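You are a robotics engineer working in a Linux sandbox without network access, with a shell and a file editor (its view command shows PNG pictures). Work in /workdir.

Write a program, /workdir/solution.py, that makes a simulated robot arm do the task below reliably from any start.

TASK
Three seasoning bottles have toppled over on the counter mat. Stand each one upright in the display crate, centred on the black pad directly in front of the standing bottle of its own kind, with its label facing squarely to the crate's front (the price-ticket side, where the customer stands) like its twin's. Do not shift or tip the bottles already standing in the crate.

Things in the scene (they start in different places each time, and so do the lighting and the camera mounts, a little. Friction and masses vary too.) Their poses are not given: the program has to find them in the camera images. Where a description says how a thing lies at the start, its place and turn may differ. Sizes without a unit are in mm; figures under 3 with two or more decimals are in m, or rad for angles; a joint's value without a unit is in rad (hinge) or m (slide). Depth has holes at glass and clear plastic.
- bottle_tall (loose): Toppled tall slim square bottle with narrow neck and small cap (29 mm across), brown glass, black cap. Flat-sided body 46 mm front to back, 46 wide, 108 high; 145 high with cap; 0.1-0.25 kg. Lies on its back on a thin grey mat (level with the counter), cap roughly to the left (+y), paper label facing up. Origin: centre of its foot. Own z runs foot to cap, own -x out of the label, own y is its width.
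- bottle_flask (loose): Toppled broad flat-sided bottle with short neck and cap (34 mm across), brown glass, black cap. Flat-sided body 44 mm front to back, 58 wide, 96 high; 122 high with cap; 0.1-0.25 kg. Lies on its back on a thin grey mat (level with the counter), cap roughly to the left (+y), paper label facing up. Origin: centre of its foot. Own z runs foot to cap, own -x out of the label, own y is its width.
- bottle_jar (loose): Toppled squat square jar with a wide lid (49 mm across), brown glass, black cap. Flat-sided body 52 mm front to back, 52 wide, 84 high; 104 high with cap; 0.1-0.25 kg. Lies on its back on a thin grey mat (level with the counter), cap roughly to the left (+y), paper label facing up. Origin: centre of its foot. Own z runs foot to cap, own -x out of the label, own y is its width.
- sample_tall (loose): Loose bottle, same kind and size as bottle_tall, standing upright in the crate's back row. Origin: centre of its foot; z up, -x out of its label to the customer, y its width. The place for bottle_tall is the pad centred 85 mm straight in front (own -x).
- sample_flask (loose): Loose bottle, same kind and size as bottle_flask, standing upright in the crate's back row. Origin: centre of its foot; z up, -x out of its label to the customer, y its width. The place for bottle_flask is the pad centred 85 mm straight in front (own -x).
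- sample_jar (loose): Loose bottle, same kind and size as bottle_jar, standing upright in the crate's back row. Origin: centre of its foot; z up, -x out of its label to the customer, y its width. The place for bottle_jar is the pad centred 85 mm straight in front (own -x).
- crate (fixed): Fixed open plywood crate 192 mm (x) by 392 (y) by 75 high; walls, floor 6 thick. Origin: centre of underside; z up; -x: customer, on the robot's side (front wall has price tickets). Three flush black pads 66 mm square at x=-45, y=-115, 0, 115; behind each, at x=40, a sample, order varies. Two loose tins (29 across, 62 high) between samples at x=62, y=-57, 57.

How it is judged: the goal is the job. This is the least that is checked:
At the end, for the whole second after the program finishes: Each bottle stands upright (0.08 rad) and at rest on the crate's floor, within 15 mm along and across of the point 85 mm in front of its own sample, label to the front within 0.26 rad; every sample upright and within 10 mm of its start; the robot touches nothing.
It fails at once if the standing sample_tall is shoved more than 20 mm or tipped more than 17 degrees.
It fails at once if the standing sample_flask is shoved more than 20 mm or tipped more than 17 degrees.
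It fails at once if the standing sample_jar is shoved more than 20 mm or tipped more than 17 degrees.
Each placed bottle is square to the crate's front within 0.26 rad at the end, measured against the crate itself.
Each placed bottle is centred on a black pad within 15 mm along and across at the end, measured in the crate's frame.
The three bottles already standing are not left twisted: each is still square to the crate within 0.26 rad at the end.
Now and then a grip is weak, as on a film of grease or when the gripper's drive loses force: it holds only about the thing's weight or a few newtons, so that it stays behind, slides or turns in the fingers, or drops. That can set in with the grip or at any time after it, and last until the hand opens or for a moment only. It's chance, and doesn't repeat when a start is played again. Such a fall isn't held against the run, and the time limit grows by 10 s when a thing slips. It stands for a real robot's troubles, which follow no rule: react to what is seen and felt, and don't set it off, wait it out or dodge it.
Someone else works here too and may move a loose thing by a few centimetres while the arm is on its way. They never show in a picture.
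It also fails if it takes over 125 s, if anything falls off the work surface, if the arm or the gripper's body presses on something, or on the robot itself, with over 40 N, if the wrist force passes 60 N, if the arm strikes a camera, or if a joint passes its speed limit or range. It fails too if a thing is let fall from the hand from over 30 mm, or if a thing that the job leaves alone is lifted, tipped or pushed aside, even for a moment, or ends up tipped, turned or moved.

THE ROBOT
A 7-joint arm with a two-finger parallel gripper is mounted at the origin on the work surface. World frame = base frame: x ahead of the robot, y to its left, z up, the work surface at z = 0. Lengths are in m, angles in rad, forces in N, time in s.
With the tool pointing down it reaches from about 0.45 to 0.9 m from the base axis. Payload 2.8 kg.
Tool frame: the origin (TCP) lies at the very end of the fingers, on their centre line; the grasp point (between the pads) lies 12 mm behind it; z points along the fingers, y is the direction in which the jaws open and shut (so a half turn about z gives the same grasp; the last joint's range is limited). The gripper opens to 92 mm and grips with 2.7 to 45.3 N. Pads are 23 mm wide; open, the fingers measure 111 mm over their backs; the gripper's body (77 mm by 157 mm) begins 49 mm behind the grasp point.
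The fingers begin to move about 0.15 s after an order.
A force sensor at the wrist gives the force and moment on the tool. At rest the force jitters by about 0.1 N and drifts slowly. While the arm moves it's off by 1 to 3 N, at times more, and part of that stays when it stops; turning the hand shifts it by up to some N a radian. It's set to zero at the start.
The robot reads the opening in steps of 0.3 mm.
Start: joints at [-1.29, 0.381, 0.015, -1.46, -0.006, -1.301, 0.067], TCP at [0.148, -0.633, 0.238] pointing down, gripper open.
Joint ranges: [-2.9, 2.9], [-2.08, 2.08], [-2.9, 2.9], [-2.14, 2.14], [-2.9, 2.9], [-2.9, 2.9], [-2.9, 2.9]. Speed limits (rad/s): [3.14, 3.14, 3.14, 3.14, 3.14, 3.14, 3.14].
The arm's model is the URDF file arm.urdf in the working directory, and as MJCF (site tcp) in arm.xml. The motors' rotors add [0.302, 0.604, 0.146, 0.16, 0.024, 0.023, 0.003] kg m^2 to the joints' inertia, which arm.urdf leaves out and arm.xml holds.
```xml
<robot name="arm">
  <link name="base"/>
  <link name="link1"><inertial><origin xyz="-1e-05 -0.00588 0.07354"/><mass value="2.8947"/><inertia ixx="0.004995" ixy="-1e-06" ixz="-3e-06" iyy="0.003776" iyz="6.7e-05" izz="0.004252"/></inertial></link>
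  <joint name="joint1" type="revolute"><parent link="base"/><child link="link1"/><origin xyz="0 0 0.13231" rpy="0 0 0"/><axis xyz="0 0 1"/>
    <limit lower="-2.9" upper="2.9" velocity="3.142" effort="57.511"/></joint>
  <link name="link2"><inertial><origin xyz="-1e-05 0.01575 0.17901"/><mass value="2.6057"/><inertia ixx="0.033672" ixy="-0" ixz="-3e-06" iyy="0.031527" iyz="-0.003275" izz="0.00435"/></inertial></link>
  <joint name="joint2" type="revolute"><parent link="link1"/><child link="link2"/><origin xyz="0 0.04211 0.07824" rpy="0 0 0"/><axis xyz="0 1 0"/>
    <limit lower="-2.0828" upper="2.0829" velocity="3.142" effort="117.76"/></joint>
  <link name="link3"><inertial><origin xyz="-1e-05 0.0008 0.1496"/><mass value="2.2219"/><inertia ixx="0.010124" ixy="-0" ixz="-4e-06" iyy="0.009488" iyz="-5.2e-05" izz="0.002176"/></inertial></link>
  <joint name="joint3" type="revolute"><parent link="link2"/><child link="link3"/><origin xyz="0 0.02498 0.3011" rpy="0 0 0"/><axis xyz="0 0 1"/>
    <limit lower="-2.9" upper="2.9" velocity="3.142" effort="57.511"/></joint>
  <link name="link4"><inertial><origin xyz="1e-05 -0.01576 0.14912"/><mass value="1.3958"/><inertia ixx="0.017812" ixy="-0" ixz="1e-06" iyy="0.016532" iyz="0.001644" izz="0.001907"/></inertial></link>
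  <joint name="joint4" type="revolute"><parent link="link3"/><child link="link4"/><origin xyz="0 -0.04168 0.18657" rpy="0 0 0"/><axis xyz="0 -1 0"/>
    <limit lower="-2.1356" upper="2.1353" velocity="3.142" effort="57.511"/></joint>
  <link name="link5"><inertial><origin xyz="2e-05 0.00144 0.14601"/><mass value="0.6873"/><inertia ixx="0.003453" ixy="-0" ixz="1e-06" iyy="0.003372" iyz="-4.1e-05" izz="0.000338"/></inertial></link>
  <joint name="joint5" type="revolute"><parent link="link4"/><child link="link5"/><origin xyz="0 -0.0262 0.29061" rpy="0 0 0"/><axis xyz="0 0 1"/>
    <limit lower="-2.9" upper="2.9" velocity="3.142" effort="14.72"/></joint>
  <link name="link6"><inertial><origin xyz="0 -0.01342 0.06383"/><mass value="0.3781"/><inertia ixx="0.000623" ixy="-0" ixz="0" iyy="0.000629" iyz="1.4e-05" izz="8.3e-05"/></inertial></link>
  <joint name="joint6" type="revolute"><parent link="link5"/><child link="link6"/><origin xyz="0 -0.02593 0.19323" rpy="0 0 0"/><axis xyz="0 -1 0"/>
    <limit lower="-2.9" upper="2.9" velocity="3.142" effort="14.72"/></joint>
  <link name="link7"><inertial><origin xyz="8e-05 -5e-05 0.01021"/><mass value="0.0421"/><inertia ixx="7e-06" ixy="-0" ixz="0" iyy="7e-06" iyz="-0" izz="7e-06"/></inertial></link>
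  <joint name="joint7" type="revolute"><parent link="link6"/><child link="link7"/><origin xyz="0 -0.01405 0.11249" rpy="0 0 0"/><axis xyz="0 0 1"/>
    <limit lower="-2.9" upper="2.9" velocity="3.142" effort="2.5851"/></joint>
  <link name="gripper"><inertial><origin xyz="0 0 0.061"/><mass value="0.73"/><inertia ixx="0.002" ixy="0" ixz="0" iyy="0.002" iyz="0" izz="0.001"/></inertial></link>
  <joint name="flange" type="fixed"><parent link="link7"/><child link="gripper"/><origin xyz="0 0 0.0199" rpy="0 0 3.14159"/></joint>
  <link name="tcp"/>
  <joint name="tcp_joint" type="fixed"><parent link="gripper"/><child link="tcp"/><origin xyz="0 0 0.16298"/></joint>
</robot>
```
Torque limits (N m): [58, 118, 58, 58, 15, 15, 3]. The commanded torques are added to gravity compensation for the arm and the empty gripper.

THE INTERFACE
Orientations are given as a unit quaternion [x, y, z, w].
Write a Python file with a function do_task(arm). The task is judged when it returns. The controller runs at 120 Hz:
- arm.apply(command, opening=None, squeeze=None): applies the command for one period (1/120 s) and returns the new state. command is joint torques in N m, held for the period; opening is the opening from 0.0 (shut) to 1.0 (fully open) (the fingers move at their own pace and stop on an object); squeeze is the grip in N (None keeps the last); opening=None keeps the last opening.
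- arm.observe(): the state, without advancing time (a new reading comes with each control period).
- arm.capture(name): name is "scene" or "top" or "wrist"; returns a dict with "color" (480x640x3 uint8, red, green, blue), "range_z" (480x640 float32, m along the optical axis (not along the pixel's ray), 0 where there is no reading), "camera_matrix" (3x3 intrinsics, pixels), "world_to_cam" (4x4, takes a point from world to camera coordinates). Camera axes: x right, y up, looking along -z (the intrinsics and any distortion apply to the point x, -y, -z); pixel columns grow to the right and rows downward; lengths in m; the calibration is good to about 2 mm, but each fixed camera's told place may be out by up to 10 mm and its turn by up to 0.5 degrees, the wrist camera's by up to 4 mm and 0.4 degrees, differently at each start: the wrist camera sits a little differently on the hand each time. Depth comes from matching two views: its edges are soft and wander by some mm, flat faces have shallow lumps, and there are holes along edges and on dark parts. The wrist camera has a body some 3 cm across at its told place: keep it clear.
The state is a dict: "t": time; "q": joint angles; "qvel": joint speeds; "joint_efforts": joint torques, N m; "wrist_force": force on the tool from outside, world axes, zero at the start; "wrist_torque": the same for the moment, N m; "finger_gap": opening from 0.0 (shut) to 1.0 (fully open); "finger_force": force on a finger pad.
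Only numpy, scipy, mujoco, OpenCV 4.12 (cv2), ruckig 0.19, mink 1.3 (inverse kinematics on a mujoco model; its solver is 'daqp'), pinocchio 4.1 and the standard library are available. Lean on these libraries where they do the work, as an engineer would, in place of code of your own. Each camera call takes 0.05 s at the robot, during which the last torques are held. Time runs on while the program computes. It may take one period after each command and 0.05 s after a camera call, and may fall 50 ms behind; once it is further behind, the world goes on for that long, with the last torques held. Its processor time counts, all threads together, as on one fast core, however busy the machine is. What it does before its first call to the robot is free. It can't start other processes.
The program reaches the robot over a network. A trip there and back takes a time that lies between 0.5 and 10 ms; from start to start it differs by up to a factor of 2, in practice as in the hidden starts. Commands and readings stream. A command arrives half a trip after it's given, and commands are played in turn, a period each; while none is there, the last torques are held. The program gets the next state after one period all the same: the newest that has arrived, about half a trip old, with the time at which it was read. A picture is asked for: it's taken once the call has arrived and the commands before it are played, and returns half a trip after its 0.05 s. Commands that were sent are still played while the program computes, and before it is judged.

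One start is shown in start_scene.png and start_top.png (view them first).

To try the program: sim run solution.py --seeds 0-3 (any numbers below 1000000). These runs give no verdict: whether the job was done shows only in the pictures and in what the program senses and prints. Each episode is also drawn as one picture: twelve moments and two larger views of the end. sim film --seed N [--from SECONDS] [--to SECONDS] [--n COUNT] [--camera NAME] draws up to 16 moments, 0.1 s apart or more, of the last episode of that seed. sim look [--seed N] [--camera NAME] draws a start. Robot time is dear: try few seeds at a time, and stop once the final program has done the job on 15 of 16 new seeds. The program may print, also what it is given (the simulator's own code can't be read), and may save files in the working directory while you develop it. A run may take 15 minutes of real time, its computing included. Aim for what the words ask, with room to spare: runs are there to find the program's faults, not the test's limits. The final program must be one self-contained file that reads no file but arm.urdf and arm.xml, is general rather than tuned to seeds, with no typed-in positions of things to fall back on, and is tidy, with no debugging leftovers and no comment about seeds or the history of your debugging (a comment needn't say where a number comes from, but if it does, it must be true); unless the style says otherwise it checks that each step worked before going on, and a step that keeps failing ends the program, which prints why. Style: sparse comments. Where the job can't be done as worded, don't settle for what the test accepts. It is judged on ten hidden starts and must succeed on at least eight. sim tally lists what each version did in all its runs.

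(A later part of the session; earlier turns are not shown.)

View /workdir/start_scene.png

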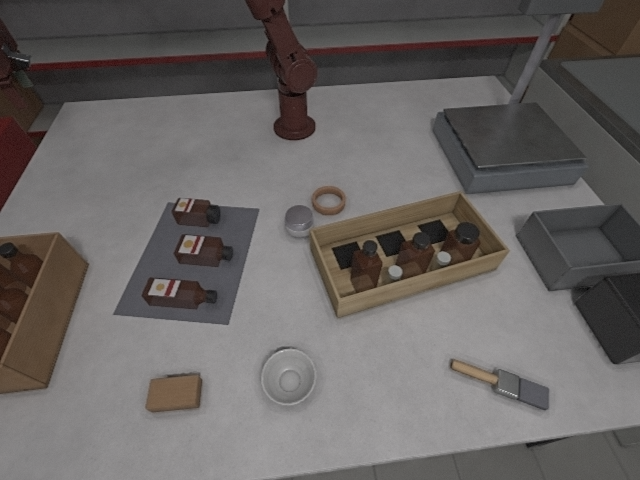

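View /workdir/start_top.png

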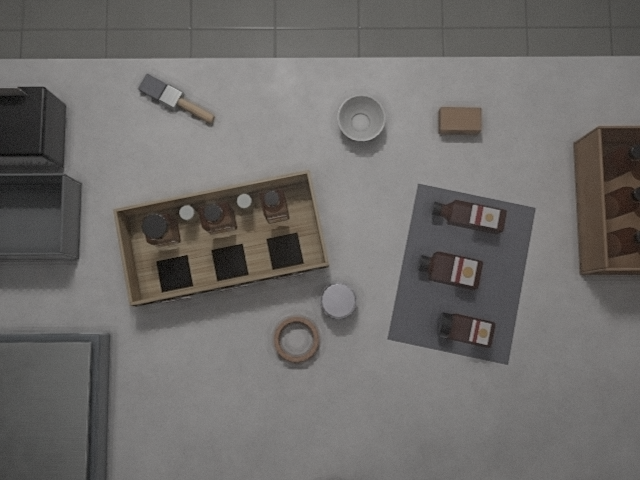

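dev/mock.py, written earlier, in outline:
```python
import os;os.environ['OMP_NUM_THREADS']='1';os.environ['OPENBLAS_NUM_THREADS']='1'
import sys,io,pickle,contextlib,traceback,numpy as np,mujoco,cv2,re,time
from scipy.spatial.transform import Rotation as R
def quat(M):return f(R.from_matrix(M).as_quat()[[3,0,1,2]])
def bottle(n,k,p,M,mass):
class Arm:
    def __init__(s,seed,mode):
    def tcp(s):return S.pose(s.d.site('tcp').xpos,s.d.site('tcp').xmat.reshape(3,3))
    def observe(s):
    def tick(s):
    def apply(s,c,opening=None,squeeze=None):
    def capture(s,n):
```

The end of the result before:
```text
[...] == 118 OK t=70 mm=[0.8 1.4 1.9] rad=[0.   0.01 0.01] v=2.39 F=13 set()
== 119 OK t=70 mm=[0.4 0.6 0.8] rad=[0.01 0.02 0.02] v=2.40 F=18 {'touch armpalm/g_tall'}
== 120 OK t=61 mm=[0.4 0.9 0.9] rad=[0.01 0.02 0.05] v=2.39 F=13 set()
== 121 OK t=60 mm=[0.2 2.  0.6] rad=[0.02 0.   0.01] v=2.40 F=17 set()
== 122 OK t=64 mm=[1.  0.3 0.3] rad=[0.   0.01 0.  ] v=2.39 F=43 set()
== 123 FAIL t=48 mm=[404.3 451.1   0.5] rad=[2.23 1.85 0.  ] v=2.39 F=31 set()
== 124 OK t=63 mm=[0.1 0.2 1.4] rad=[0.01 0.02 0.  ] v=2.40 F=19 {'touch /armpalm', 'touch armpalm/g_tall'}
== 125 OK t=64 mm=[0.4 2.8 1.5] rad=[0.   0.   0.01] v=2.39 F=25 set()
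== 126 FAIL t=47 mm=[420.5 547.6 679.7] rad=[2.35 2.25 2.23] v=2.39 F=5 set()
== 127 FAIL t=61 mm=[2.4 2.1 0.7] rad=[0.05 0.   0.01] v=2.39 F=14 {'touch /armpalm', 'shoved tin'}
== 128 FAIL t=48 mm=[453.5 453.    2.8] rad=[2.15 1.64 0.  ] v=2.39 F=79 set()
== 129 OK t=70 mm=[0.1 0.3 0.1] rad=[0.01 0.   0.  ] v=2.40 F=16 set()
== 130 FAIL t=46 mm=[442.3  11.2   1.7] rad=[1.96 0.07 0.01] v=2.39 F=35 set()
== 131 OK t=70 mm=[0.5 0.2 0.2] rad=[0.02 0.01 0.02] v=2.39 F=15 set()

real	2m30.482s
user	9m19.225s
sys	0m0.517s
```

```bash
cd /workdir; for s in 113 123 126 127 128 130 110 122 102 124; do awk "/^== /{p=(\$2==$s)} p" dev/m.txt; done
```

```text
== 113 FAIL t=58 mm=[372.2 477.1   0.7] rad=[2.08 2.12 0.  ] v=2.41 F=12 {'shoved tin'}
   4.4 s  tall: turning it on the counter
   >>> moved tall 5.7
   7.2 s  tall: the scene has changed
   7.3 s  tall: turning it on the counter
  17.3 s  tall: to its pad
  27.5 s  flask: turning it on the counter
  30.3 s  flask: the scene has changed
  30.5 s  jar: turning it on the counter
  34.2 s  jar: the scene has changed
  34.3 s  jar: to its pad
  36.3 s  jar: the scene has changed
  36.5 s  jar: turning it on the counter
  39.2 s  jar: no sound grip
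  40.1 s  jar: no way to grasp it, looking again
  43.2 s  jar: no way to grasp it, looking again
  46.0 s  jar: no way to grasp it, looking again
  49.4 s  jar: no way to grasp it, looking again
  52.1 s  jar: no way to grasp it, looking again
  54.9 s  jar: no way to grasp it, looking again
  58.3 s  giving up: could not grasp the jar bottle
== 123 FAIL t=48 mm=[404.3 451.1   0.5] rad=[2.23 1.85 0.  ] v=2.39 F=31 set()
   4.4 s  flask: turning it on the counter
   >>> moved flask 5.5
   6.2 s  flask: the scene has changed
   6.2 s  flask: turning it on the counter
  14.3 s  flask: to its pad
  24.7 s  jar: turning it on the counter
  34.3 s  jar: to its pad
   >>> weak 37.6 (np.int64(4), 0.32169062980528607, np.str_('drive'), np.float64(0.3), 0.7616970395925793) [ 0.51 -0.25  0.06]
  37.7 s  jar: the grip has weakened, putting it down
  38.2 s  jar: slipping, putting it down
  39.1 s  jar: the grip has weakened, putting it down
  39.7 s  jar: slipping, putting it down
  40.5 s  jar: the grip has weakened, putting it down
  41.1 s  jar: slipping, putting it down
  41.9 s  jar: the grip has weakened, putting it down
  42.5 s  jar: slipping, putting it down
  43.4 s  jar: the grip has weakened, putting it down
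  44.0 s  jar: slipping, putting it down
  44.8 s  jar: the grip has weakened, putting it down
  45.4 s  jar: slipping, putting it down
  46.2 s  jar: the grip has weakened, putting it down
  46.8 s  jar: slipping, putting it down
  47.7 s  giving up: could not put the jar bottle down
== 126 FAIL t=47 mm=[420.5 547.6 679.7] rad=[2.35 2.25 2.23] v=2.39 F=5 set()
   4.5 s  tall: turning it on the counter
   >>> moved flask 5.8
   8.1 s  tall: the scene has changed
   8.2 s  tall: turning it on the counter
  11.4 s  tall: the scene has changed
  11.4 s  tall: turning it on the counter
  15.8 s  tall: no sound grip
  16.6 s  tall: turning it on the counter
  21.1 s  tall: no sound grip
  21.9 s  tall: turning it on the counter
  26.1 s  tall: no sound grip
  26.9 s  tall: turning it on the counter
  31.3 s  tall: no sound grip
  32.1 s  tall: turning it on the counter
  36.3 s  tall: no sound grip
  37.1 s  tall: turning it on the counter
  41.3 s  tall: no sound grip
  42.1 s  tall: turning it on the counter
  46.6 s  tall: no sound grip
  47.3 s  giving up: could not place the tall bottle
== 127 FAIL t=61 mm=[2.4 2.1 0.7] rad=[0.05 0.   0.01] v=2.39 F=14 {'touch /armpalm', 'shoved tin'}
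   4.4 s  tall: turning it on the counter
   >>> moved tall 5.5
   6.3 s  tall: the scene has changed
   6.3 s  tall: turning it on the counter
   >>> weak 10.9 (np.int64(1), 2.443996692345712, np.str_('grease'), np.float64(99.0), 0.7244505301210451) [ 0.66 -0.21  0.08]
  11.6 s  tall: slipping, putting it down
  13.0 s  tall: to its pad
  22.3 s  jar: turning it on the counter
  31.6 s  jar: to its pad
  40.8 s  flask: turning it on the counter
  50.0 s  flask: to its pad
  60.8 s  all three bottles stand on their pads
== 128 FAIL t=48 mm=[453.5 453.    2.8] rad=[2.15 1.64 0.  ] v=2.39 F=79 set()
   4.5 s  jar: turning it on the counter
   >>> moved jar 6.2
   6.9 s  jar: the scene has changed
   7.0 s  jar: turning it on the counter
  15.6 s  jar: to its pad
  26.5 s  tall: turning it on the counter
  35.8 s  tall: to its pad
   >>> weak 39.3 (np.int64(4), 0.5687051500939584, np.str_('drive'), np.float64(99.0), 0.5006473800545777) [ 0.6  -0.24  0.11]
  39.7 s  tall: slipping, putting it down
  40.2 s  tall: the grip has weakened, putting it down
  41.2 s  tall: slipping, putting it down
  41.7 s  tall: the grip has weakened, putting it down
  42.6 s  tall: slipping, putting it down
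  43.2 s  tall: the grip has weakened, putting it down
  43.8 s  tall: slipping, putting it down
  44.4 s  tall: the grip has weakened, putting it down
  45.0 s  tall: slipping, putting it down
  45.5 s  tall: the grip has weakened, putting it down
  46.2 s  tall: slipping, putting it down
  46.7 s  tall: the grip has weakened, putting it down
  47.3 s  tall: slipping, putting it down
  47.9 s  giving up: could not put the tall bottle down
== 130 FAIL t=46 mm=[442.3  11.2   1.7] rad=[1.96 0.07 0.01] v=2.39 F=35 set()
   4.4 s  tall: turning it on the counter
   >>> moved tall 6.3
   6.6 s  tall: no sound grip
   7.1 s  tall: turning it on the counter
   7.7 s  tall: the scene has changed
   7.7 s  tall: turning it on the counter
  15.3 s  tall: to its pad
  24.4 s  flask: turning it on the counter
  33.3 s  flask: to its pad
   >>> weak 40.6 (np.int64(4), 4.149439351396533, np.str_('grease'), np.float64(0.3), 0.577368116662937) [0.54 0.19 0.09]
  46.2 s  giving up: could not put the flask bottle down
== 110 OK t=64 mm=[0.5 0.1 1.1] rad=[0.02 0.   0.  ] v=2.39 F=16 {'touch /armpalm'}
   4.4 s  flask: turning it on the counter
   >>> moved flask 6.6
   7.4 s  flask: no sound grip
   8.2 s  flask: turning it on the counter
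   >>> weak 13.6 (np.int64(1), 3.237790419281513, np.str_('drive'), np.float64(99.0), 1.5065127755906689) [ 0.68 -0.28  0.07]
  16.0 s  flask: to its pad
  25.7 s  jar: turning it on the counter
  34.9 s  jar: to its pad
  44.8 s  tall: turning it on the counter
  53.9 s  tall: to its pad
  64.0 s  all three bottles stand on their pads
== 122 OK t=64 mm=[1.  0.3 0.3] rad=[0.   0.01 0.  ] v=2.39 F=43 set()
   4.4 s  flask: turning it on the counter
   >>> moved flask 6.4
   6.7 s  flask: no sound grip
   7.3 s  flask: turning it on the counter
   7.8 s  flask: the scene has changed
   7.9 s  flask: turning it on the counter
  15.4 s  flask: to its pad
  26.1 s  tall: turning it on the counter
  35.4 s  tall: to its pad
  45.2 s  jar: turning it on the counter
  54.3 s  jar: to its pad
   >>> weak 60.8 (np.int64(6), 3.488937977078514, np.str_('grease'), np.float64(0.3), 0.8710141505568332) [0.57 0.08 0.11]
  64.2 s  all three bottles stand on their pads
== 102 OK t=63 mm=[6.1 0.5 1.8] rad=[0.05 0.01 0.  ] v=2.40 F=35 set()
   4.4 s  flask: turning it on the counter
   >>> moved flask 6.6
   6.8 s  flask: no sound grip
   7.3 s  flask: turning it on the counter
   7.9 s  flask: the scene has changed
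   7.9 s  flask: turning it on the counter
  15.7 s  flask: to its pad
  25.1 s  jar: turning it on the counter
  34.1 s  jar: to its pad
  44.1 s  tall: turning it on the counter
  53.3 s  tall: to its pad
   >>> weak 59.4 (np.int64(6), 3.108665999653801, np.str_('drive'), np.float64(99.0), 0.5638683751174576) [0.55 0.09 0.16]
  59.5 s  tall: the grip has weakened, putting it down
  60.1 s  tall: slipping, putting it down
  62.5 s  all three bottles stand on their pads
== 124 OK t=63 mm=[0.1 0.2 1.4] rad=[0.01 0.02 0.  ] v=2.40 F=19 {'touch /armpalm', 'touch armpalm/g_tall'}
   4.4 s  tall: turning it on the counter
   >>> moved tall 6.5
   7.0 s  tall: no sound grip
   7.8 s  tall: turning it on the counter
   8.4 s  tall: the scene has changed
   8.4 s  tall: turning it on the counter
  16.2 s  tall: to its pad
  25.8 s  flask: turning it on the counter
   >>> weak 32.1 (np.int64(3), 2.876319695336085, np.str_('drive'), np.float64(99.0), 1.355057202604251) [ 0.44 -0.3   0.07]
  32.6 s  flask: slipping, putting it down
  33.9 s  flask: to its pad
  43.7 s  jar: turning it on the counter
  52.5 s  jar: to its pad
  62.6 s  all three bottles stand on their pads
```

```bash
cd /workdir; cat > dev/dbg.py <<'E'
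import sys;sys.path.insert(0,'dev')
import mock,numpy as np;S=mock.S
np.set_printoptions(precision=3,suppress=True,linewidth=200)
ol=S.Task.locate
def loc(self,views,b,c):
    ol(self,views,b,c);d=self.arm.d.body(b.shape.name);T=S.pose(d.xpos,d.xmat.reshape(3,3))@S.pose((0,0,b.shape.half[2]));e=S.difference(T,b.T)
    if c or e[0]>.004 or e[1]>.15:print('      loc %.1f'%self.robot.state['t'],b.shape.name,c,'lost' if b.lost else '','err',np.round(e,3),'true',T[:3,3],T[2,:3],'q',round(self.evidence(views,b,b.T[:3,3]).quality(b.shape,b.T),2))
S.Task.locate=loc
oh=S.Task.look_in_hand
def lih(self,b,g):
    r=oh(self,b,g);d=self.arm.d.body(b.shape.name);T=S.pose(d.xpos,d.xmat.reshape(3,3))@S.pose((0,0,b.shape.half[2]));print('      hand',r,np.round(S.difference(T,b.T),3),T[:3,3],T[2,:3],round(self.robot.gap,3));return r
S.Task.look_in_hand=lih
of=S.Robot.follow
def fol(self,*a):
    r=of(self,*a)
    if not r:print('      stopped %.1f'%self.state['t'],self.tcp[:3,3],self.force,{(self.arm.m.geom(c.geom1).name,self.arm.m.body(self.arm.m.geom_bodyid[c.geom2]).name) for c in self.arm.d.contact if self.arm.m.geom(c.geom1).name[:3] in('pad','arm')})
    return r
S.Robot.follow=fol
import multiprocessing as mp
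with mp.Pool(4) as p:
    for t in p.imap(mock.run,[(s,sys.argv[2]) for s in eval(sys.argv[1])]):print(t)
E
python3 dev/dbg.py "[113,126,127]" sm | awk '/^==/{n=0} n++<45'
```

```text
== 113 FAIL t=61 mm=[372.2 477.1   0.6] rad=[2.08 2.12 0.02] v=2.40 F=11 {'shoved tin'}
   4.4 s  tall: turning it on the counter
   >>> moved tall 5.7
      loc 6.1 tall True  err [0.002 0.016] true [ 0.666 -0.196  0.023] [-1. -0. -0.] q 0.94
      loc 6.2 flask False  err [0.126 0.123] true [ 0.395 -0.214  0.022] [-1. -0. -0.] q 0.78
      loc 7.3 jar False  err [0.125 0.293] true [ 0.519 -0.244  0.026] [-1.  0. -0.] q 0.66
   7.3 s  tall: the scene has changed
   7.3 s  tall: turning it on the counter
      loc 8.1 tall True  err [0.001 0.023] true [ 0.666 -0.196  0.023] [-1. -0. -0.] q 0.93
      loc 8.1 flask False  err [0.126 0.123] true [ 0.395 -0.214  0.022] [-1. -0. -0.] q 0.78
      loc 9.2 jar False  err [0.125 0.293] true [ 0.519 -0.244  0.026] [-1.  0. -0.] q 0.65
      loc 10.4 tall True  err [0.001 0.013] true [ 0.666 -0.196  0.023] [-1. -0. -0.] q 0.89
      hand False [0.    0.005] [ 0.665 -0.197  0.043] [-1.     0.005 -0.003] 0.046
      hand False [0.001 0.006] [ 0.664 -0.196  0.074] [-0.004  0.     1.   ] 0.046
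      stopped 14.6 [ 0.665 -0.197  0.058] [ 0.355 -1.882  2.177] {('pad1', 'tall'), ('pad0', 'tall')}
      loc 15.9 tall True  err [0.    0.017] true [ 0.665 -0.196  0.054] [0. 0. 1.] q 0.94
      loc 15.9 flask False  err [0.126 0.123] true [ 0.395 -0.214  0.022] [-1. -0. -0.] q 0.76
      loc 17.0 jar False  err [0.125 0.293] true [ 0.519 -0.244  0.026] [-1.  0. -0.] q 0.65
  17.1 s  tall: to its pad
      loc 18.6 tall True  err [0.    0.017] true [ 0.665 -0.196  0.054] [0. 0. 1.] q 0.94
      loc 19.0 flask False  err [0.129 3.142] true [ 0.395 -0.214  0.022] [-1. -0. -0.] q 0.77
      loc 19.0 jar False  err [0.121 0.293] true [ 0.519 -0.244  0.026] [-1.  0. -0.] q 0.75
      loc 20.2 tall True  err [0.    0.017] true [ 0.665 -0.196  0.054] [-0.  0.  1.] q 0.94
      hand False [0.    0.018] [ 0.665 -0.197  0.074] [-0.001  0.002  1.   ] 0.046
      hand False [0.    0.018] [0.515 0.316 0.08 ] [0.001 0.003 1.   ] 0.046
      stopped 25.4 [0.515 0.316 0.096] [-0.808  0.139  3.145] {('pad1', 'tall'), ('pad0', 'tall')}
      loc 26.6 tall True  err [0.001 0.029] true [0.514 0.316 0.06 ] [0. 0. 1.] q 0.97
      loc 26.7 flask False  err [0.129 3.142] true [ 0.395 -0.214  0.022] [-1. -0. -0.] q 0.79
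      loc 27.6 jar False  err [0.125 0.291] true [ 0.519 -0.244  0.026] [-1.  0. -0.] q 0.65
  27.7 s  flask: turning it on the counter
      loc 29.6 flask True  err [0.126 0.089] true [ 0.395 -0.214  0.022] [-1. -0. -0.] q 0.86
      loc 30.3 jar False  err [0.148 2.283] true [ 0.519 -0.244  0.026] [-1.  0. -0.] q 0.77
  30.3 s  flask: the scene has changed
  31.2 s  jar: turning it on the counter
      loc 34.3 jar True lost err [0.148 2.283] true [ 0.519 -0.244  0.026] [-1.  0. -0.] q 0.43
      loc 34.4 flask False  err [0.127 3.142] true [ 0.395 -0.214  0.022] [-1. -0. -0.] q 0.85
  34.4 s  jar: the scene has changed
      loc 35.9 jar True lost err [0.148 2.283] true [ 0.519 -0.244  0.026] [-1.  0. -0.] q 0.44
      loc 35.9 flask False  err [0.127 3.142] true [ 0.395 -0.214  0.022] [-1. -0. -0.] q 0.85
  35.9 s  jar: not found, looking again
      loc 39.1 jar True lost err [0.148 2.283] true [ 0.519 -0.244  0.026] [-1.  0. -0.] q 0.52
      loc 39.2 flask False  err [0.125 0.074] true [ 0.395 -0.214  0.022] [-1. -0. -0.] q 0.8
  39.2 s  jar: not found, looking again
      loc 42.4 jar True lost err [0.148 2.283] true [ 0.519 -0.244  0.026] [-1.  0. -0.] q 0.37
      loc 44.3 flask False  err [0.128 0.07 ] true [ 0.395 -0.214  0.022] [-1. -0. -0.] q 0.74
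== 126 FAIL t=46 mm=[419.2 547.6 679.7] rad=[2.34 2.25 2.23] v=2.39 F=12 set()
   4.5 s  tall: turning it on the counter
   >>> moved flask 5.8
      loc 7.2 tall True  err [0.264 0.12 ] true [ 0.376 -0.249  0.023] [-1.  0. -0.] q 0.68
      loc 8.1 flask False  err [0.258 0.089] true [ 0.631 -0.208  0.022] [-1.  0. -0.] q 0.7
   8.1 s  tall: the scene has changed
   8.1 s  tall: turning it on the counter
      loc 10.0 tall True  err [0.263 0.139] true [ 0.376 -0.249  0.023] [-1.  0. -0.] q 0.7
      loc 10.9 flask False  err [0.258 0.084] true [ 0.631 -0.208  0.022] [-1.  0. -0.] q 0.72
  10.9 s  tall: the scene has changed
  10.9 s  tall: turning it on the counter
      loc 12.7 tall True  err [0.264 0.107] true [ 0.376 -0.249  0.023] [-1.  0. -0.] q 0.72
      loc 13.6 flask False  err [0.258 0.095] true [ 0.631 -0.208  0.022] [-1.  0. -0.] q 0.72
      loc 14.8 tall True  err [0.263 0.108] true [ 0.376 -0.249  0.023] [-1.  0. -0.] q 0.8
  15.4 s  tall: no sound grip
  16.2 s  tall: turning it on the counter
      loc 17.7 tall True  err [0.267 0.141] true [ 0.376 -0.249  0.023] [-1.  0. -0.] q 0.72
      loc 18.6 flask False  err [0.264 0.026] true [ 0.636 -0.208  0.022] [-1. -0. -0.] q 0.73
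      loc 19.8 tall True  err [0.266 0.134] true [ 0.376 -0.249  0.023] [-1.  0. -0.] q 0.81
  20.5 s  tall: no sound grip
  21.2 s  tall: turning it on the counter
      loc 22.7 tall True  err [0.269 0.161] true [ 0.376 -0.249  0.023] [-1.  0. -0.] q 0.72
      loc 23.7 flask False  err [0.267 0.037] true [ 0.638 -0.208  0.022] [-1. -0. -0.] q 0.72
      loc 24.8 tall True  err [0.269 0.152] true [ 0.376 -0.249  0.023] [-1.  0. -0.] q 0.81
  25.5 s  tall: no sound grip
  26.3 s  tall: turning it on the counter
      loc 27.7 tall True  err [0.272 0.184] true [ 0.376 -0.249  0.023] [-1.  0. -0.] q 0.72
      loc 28.7 flask False  err [0.269 0.05 ] true [ 0.64  -0.207  0.022] [-1. -0. -0.] q 0.72
      loc 29.9 tall True  err [0.271 0.165] true [ 0.376 -0.249  0.023] [-1.  0. -0.] q 0.8
  30.5 s  tall: no sound grip
  31.3 s  tall: turning it on the counter
      loc 32.7 tall True  err [0.274 0.219] true [ 0.376 -0.249  0.023] [-1.  0. -0.] q 0.72
      loc 33.6 flask False  err [0.271 0.064] true [ 0.643 -0.206  0.022] [-1. -0. -0.] q 0.72
      loc 34.8 tall True  err [0.274 0.186] true [ 0.376 -0.249  0.023] [-1.  0. -0.] q 0.81
  35.4 s  tall: no sound grip
  36.2 s  tall: turning it on the counter
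      loc 36.8 tall True  err [0.276 0.231] true [ 0.376 -0.249  0.023] [-1.  0. -0.] q 0.75
      loc 37.8 flask False  err [0.273 0.08 ] true [ 0.645 -0.205  0.022] [-1. -0. -0.] q 0.72
      loc 39.0 tall True  err [0.276 0.218] true [ 0.376 -0.249  0.023] [-1.  0. -0.] q 0.81
  39.6 s  tall: no sound grip
  40.4 s  tall: turning it on the counter
      loc 41.9 tall True  err [0.279 0.184] true [ 0.376 -0.249  0.023] [-1.  0. -0.] q 0.73
      loc 42.9 flask False  err [0.275 0.097] true [ 0.647 -0.204  0.022] [-1. -0. -0.] q 0.72
      loc 44.0 tall True  err [0.279 0.181] true [ 0.376 -0.249  0.023] [-1.  0. -0.] q 0.84
  44.7 s  tall: no sound grip
== 127 FAIL t=64 mm=[2.9 0.2 0.7] rad=[0.01 0.   0.  ] v=2.39 F=12 {'touch /armpalm', 'shoved tin'}
   4.4 s  tall: turning it on the counter
   >>> moved tall 5.6
      loc 6.3 tall True  err [0.001 0.008] true [ 0.635 -0.209  0.023] [-1.  0. -0.] q 0.96
   6.3 s  tall: the scene has changed
   6.3 s  tall: turning it on the counter
      loc 7.0 tall True  err [0.001 0.006] true [ 0.635 -0.209  0.023] [-1.  0. -0.] q 0.95
      loc 8.2 tall True  err [0.001 0.006] true [ 0.635 -0.209  0.023] [-1.  0. -0.] q 0.92
      hand False [0.    0.002] [ 0.635 -0.21   0.043] [-1.    -0.    -0.003] 0.046
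   >>> weak 10.9 (np.int64(1), 2.443996692345712, np.str_('grease'), np.float64(99.0), 0.7244505301210451) [ 0.66 -0.21  0.08]
      hand True [0.005 0.063] [ 0.659 -0.214  0.058] [-0.218  0.001  0.976] 0.046
  11.6 s  tall: slipping, putting it down
      loc 12.9 tall True  err [0. 0.] true [ 0.66  -0.227  0.054] [-0.  0.  1.] q 0.94
  13.0 s  tall: to its pad
      loc 14.5 tall True  err [0.    0.002] true [ 0.66  -0.227  0.054] [-0.  0.  1.] q 0.95
      loc 15.7 tall True  err [0.    0.002] true [ 0.66  -0.227  0.054] [-0.  0.  1.] q 0.92
      hand False [0.    0.005] [ 0.66  -0.227  0.074] [-0.001  0.005  1.   ] 0.046
      hand False [0.001 0.002] [0.506 0.316 0.083] [-0.     0.003  1.   ] 0.046
      stopped 21.0 [0.506 0.316 0.096] [-0.721  0.203  3.281] {('pad1', 'tall'), ('pad0', 'tall')}
      loc 22.3 tall True  err [0.    0.006] true [0.505 0.317 0.06 ] [0. 0. 1.] q 0.96
  22.4 s  jar: turning it on the counter
      loc 24.2 jar True  err [0.    0.002] true [ 0.538 -0.242  0.026] [-1.  0. -0.] q 0.95
      loc 25.5 jar True  err [0.    0.002] true [ 0.538 -0.242  0.026] [-1.  0. -0.] q 0.91
      hand False [0.    0.001] [ 0.538 -0.243  0.046] [-1.     0.001 -0.002] 0.052
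      hand False [0.001 0.002] [ 0.612 -0.239  0.063] [-0.002  0.002  1.   ] 0.052
      stopped 29.9 [ 0.612 -0.235  0.044] [-0.351  0.048 -0.338] {('pad1', 'jar'), ('pad0', 'jar')}
      loc 31.3 jar True  err [0.    0.026] true [ 0.612 -0.239  0.042] [0. 0. 1.] q 0.95
  31.3 s  jar: to its pad
      loc 33.0 jar True  err [0.001 0.003] true [ 0.612 -0.239  0.042] [0. 0. 1.] q 0.94
      loc 34.2 jar True  err [0.    0.006] true [ 0.612 -0.239  0.042] [0. 0. 1.] q 0.86
      hand False [0.    0.001] [ 0.612 -0.239  0.062] [-0.     0.002  1.   ] 0.052
      hand False [0.    0.002] [0.51  0.201 0.068] [-0.001  0.002  1.   ] 0.052
      stopped 39.8 [0.509 0.201 0.056] [-0.416  1.722  3.168] {('pad1', 'jar'), ('pad0', 'jar')}
      loc 41.1 jar True  err [0.    0.006] true [0.51  0.201 0.048] [-0.  0.  1.] q 0.96
  41.3 s  flask: turning it on the counter
      loc 43.4 flask True  err [0.    0.006] true [ 0.42  -0.258  0.022] [-1.  0. -0.] q 0.95
  43.5 s  flask: the scene has changed
  43.6 s  flask: turning it on the counter
      loc 45.8 flask True  err [0.001 0.016] true [ 0.42  -0.258  0.022] [-1.  0. -0.] q 0.95
      loc 47.0 flask True  err [0.001 0.006] true [ 0.42  -0.258  0.022] [-1.  0. -0.] q 0.92
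      hand False [0.    0.011] [ 0.42  -0.258  0.042] [-1.    -0.001 -0.002] 0.058
      hand False [0.001 0.008] [ 0.421 -0.332  0.069] [-0.    -0.007  1.   ] 0.058
      stopped 51.7 [ 0.425 -0.327  0.05 ] [-0.054 -0.946  0.548] {('pad1', 'flask'), ('pad0', 'flask')}
      loc 53.0 flask True  err [0.001 0.018] true [ 0.421 -0.332  0.048] [-0. -0.  1.] q 0.94
  53.1 s  flask: to its pad
```

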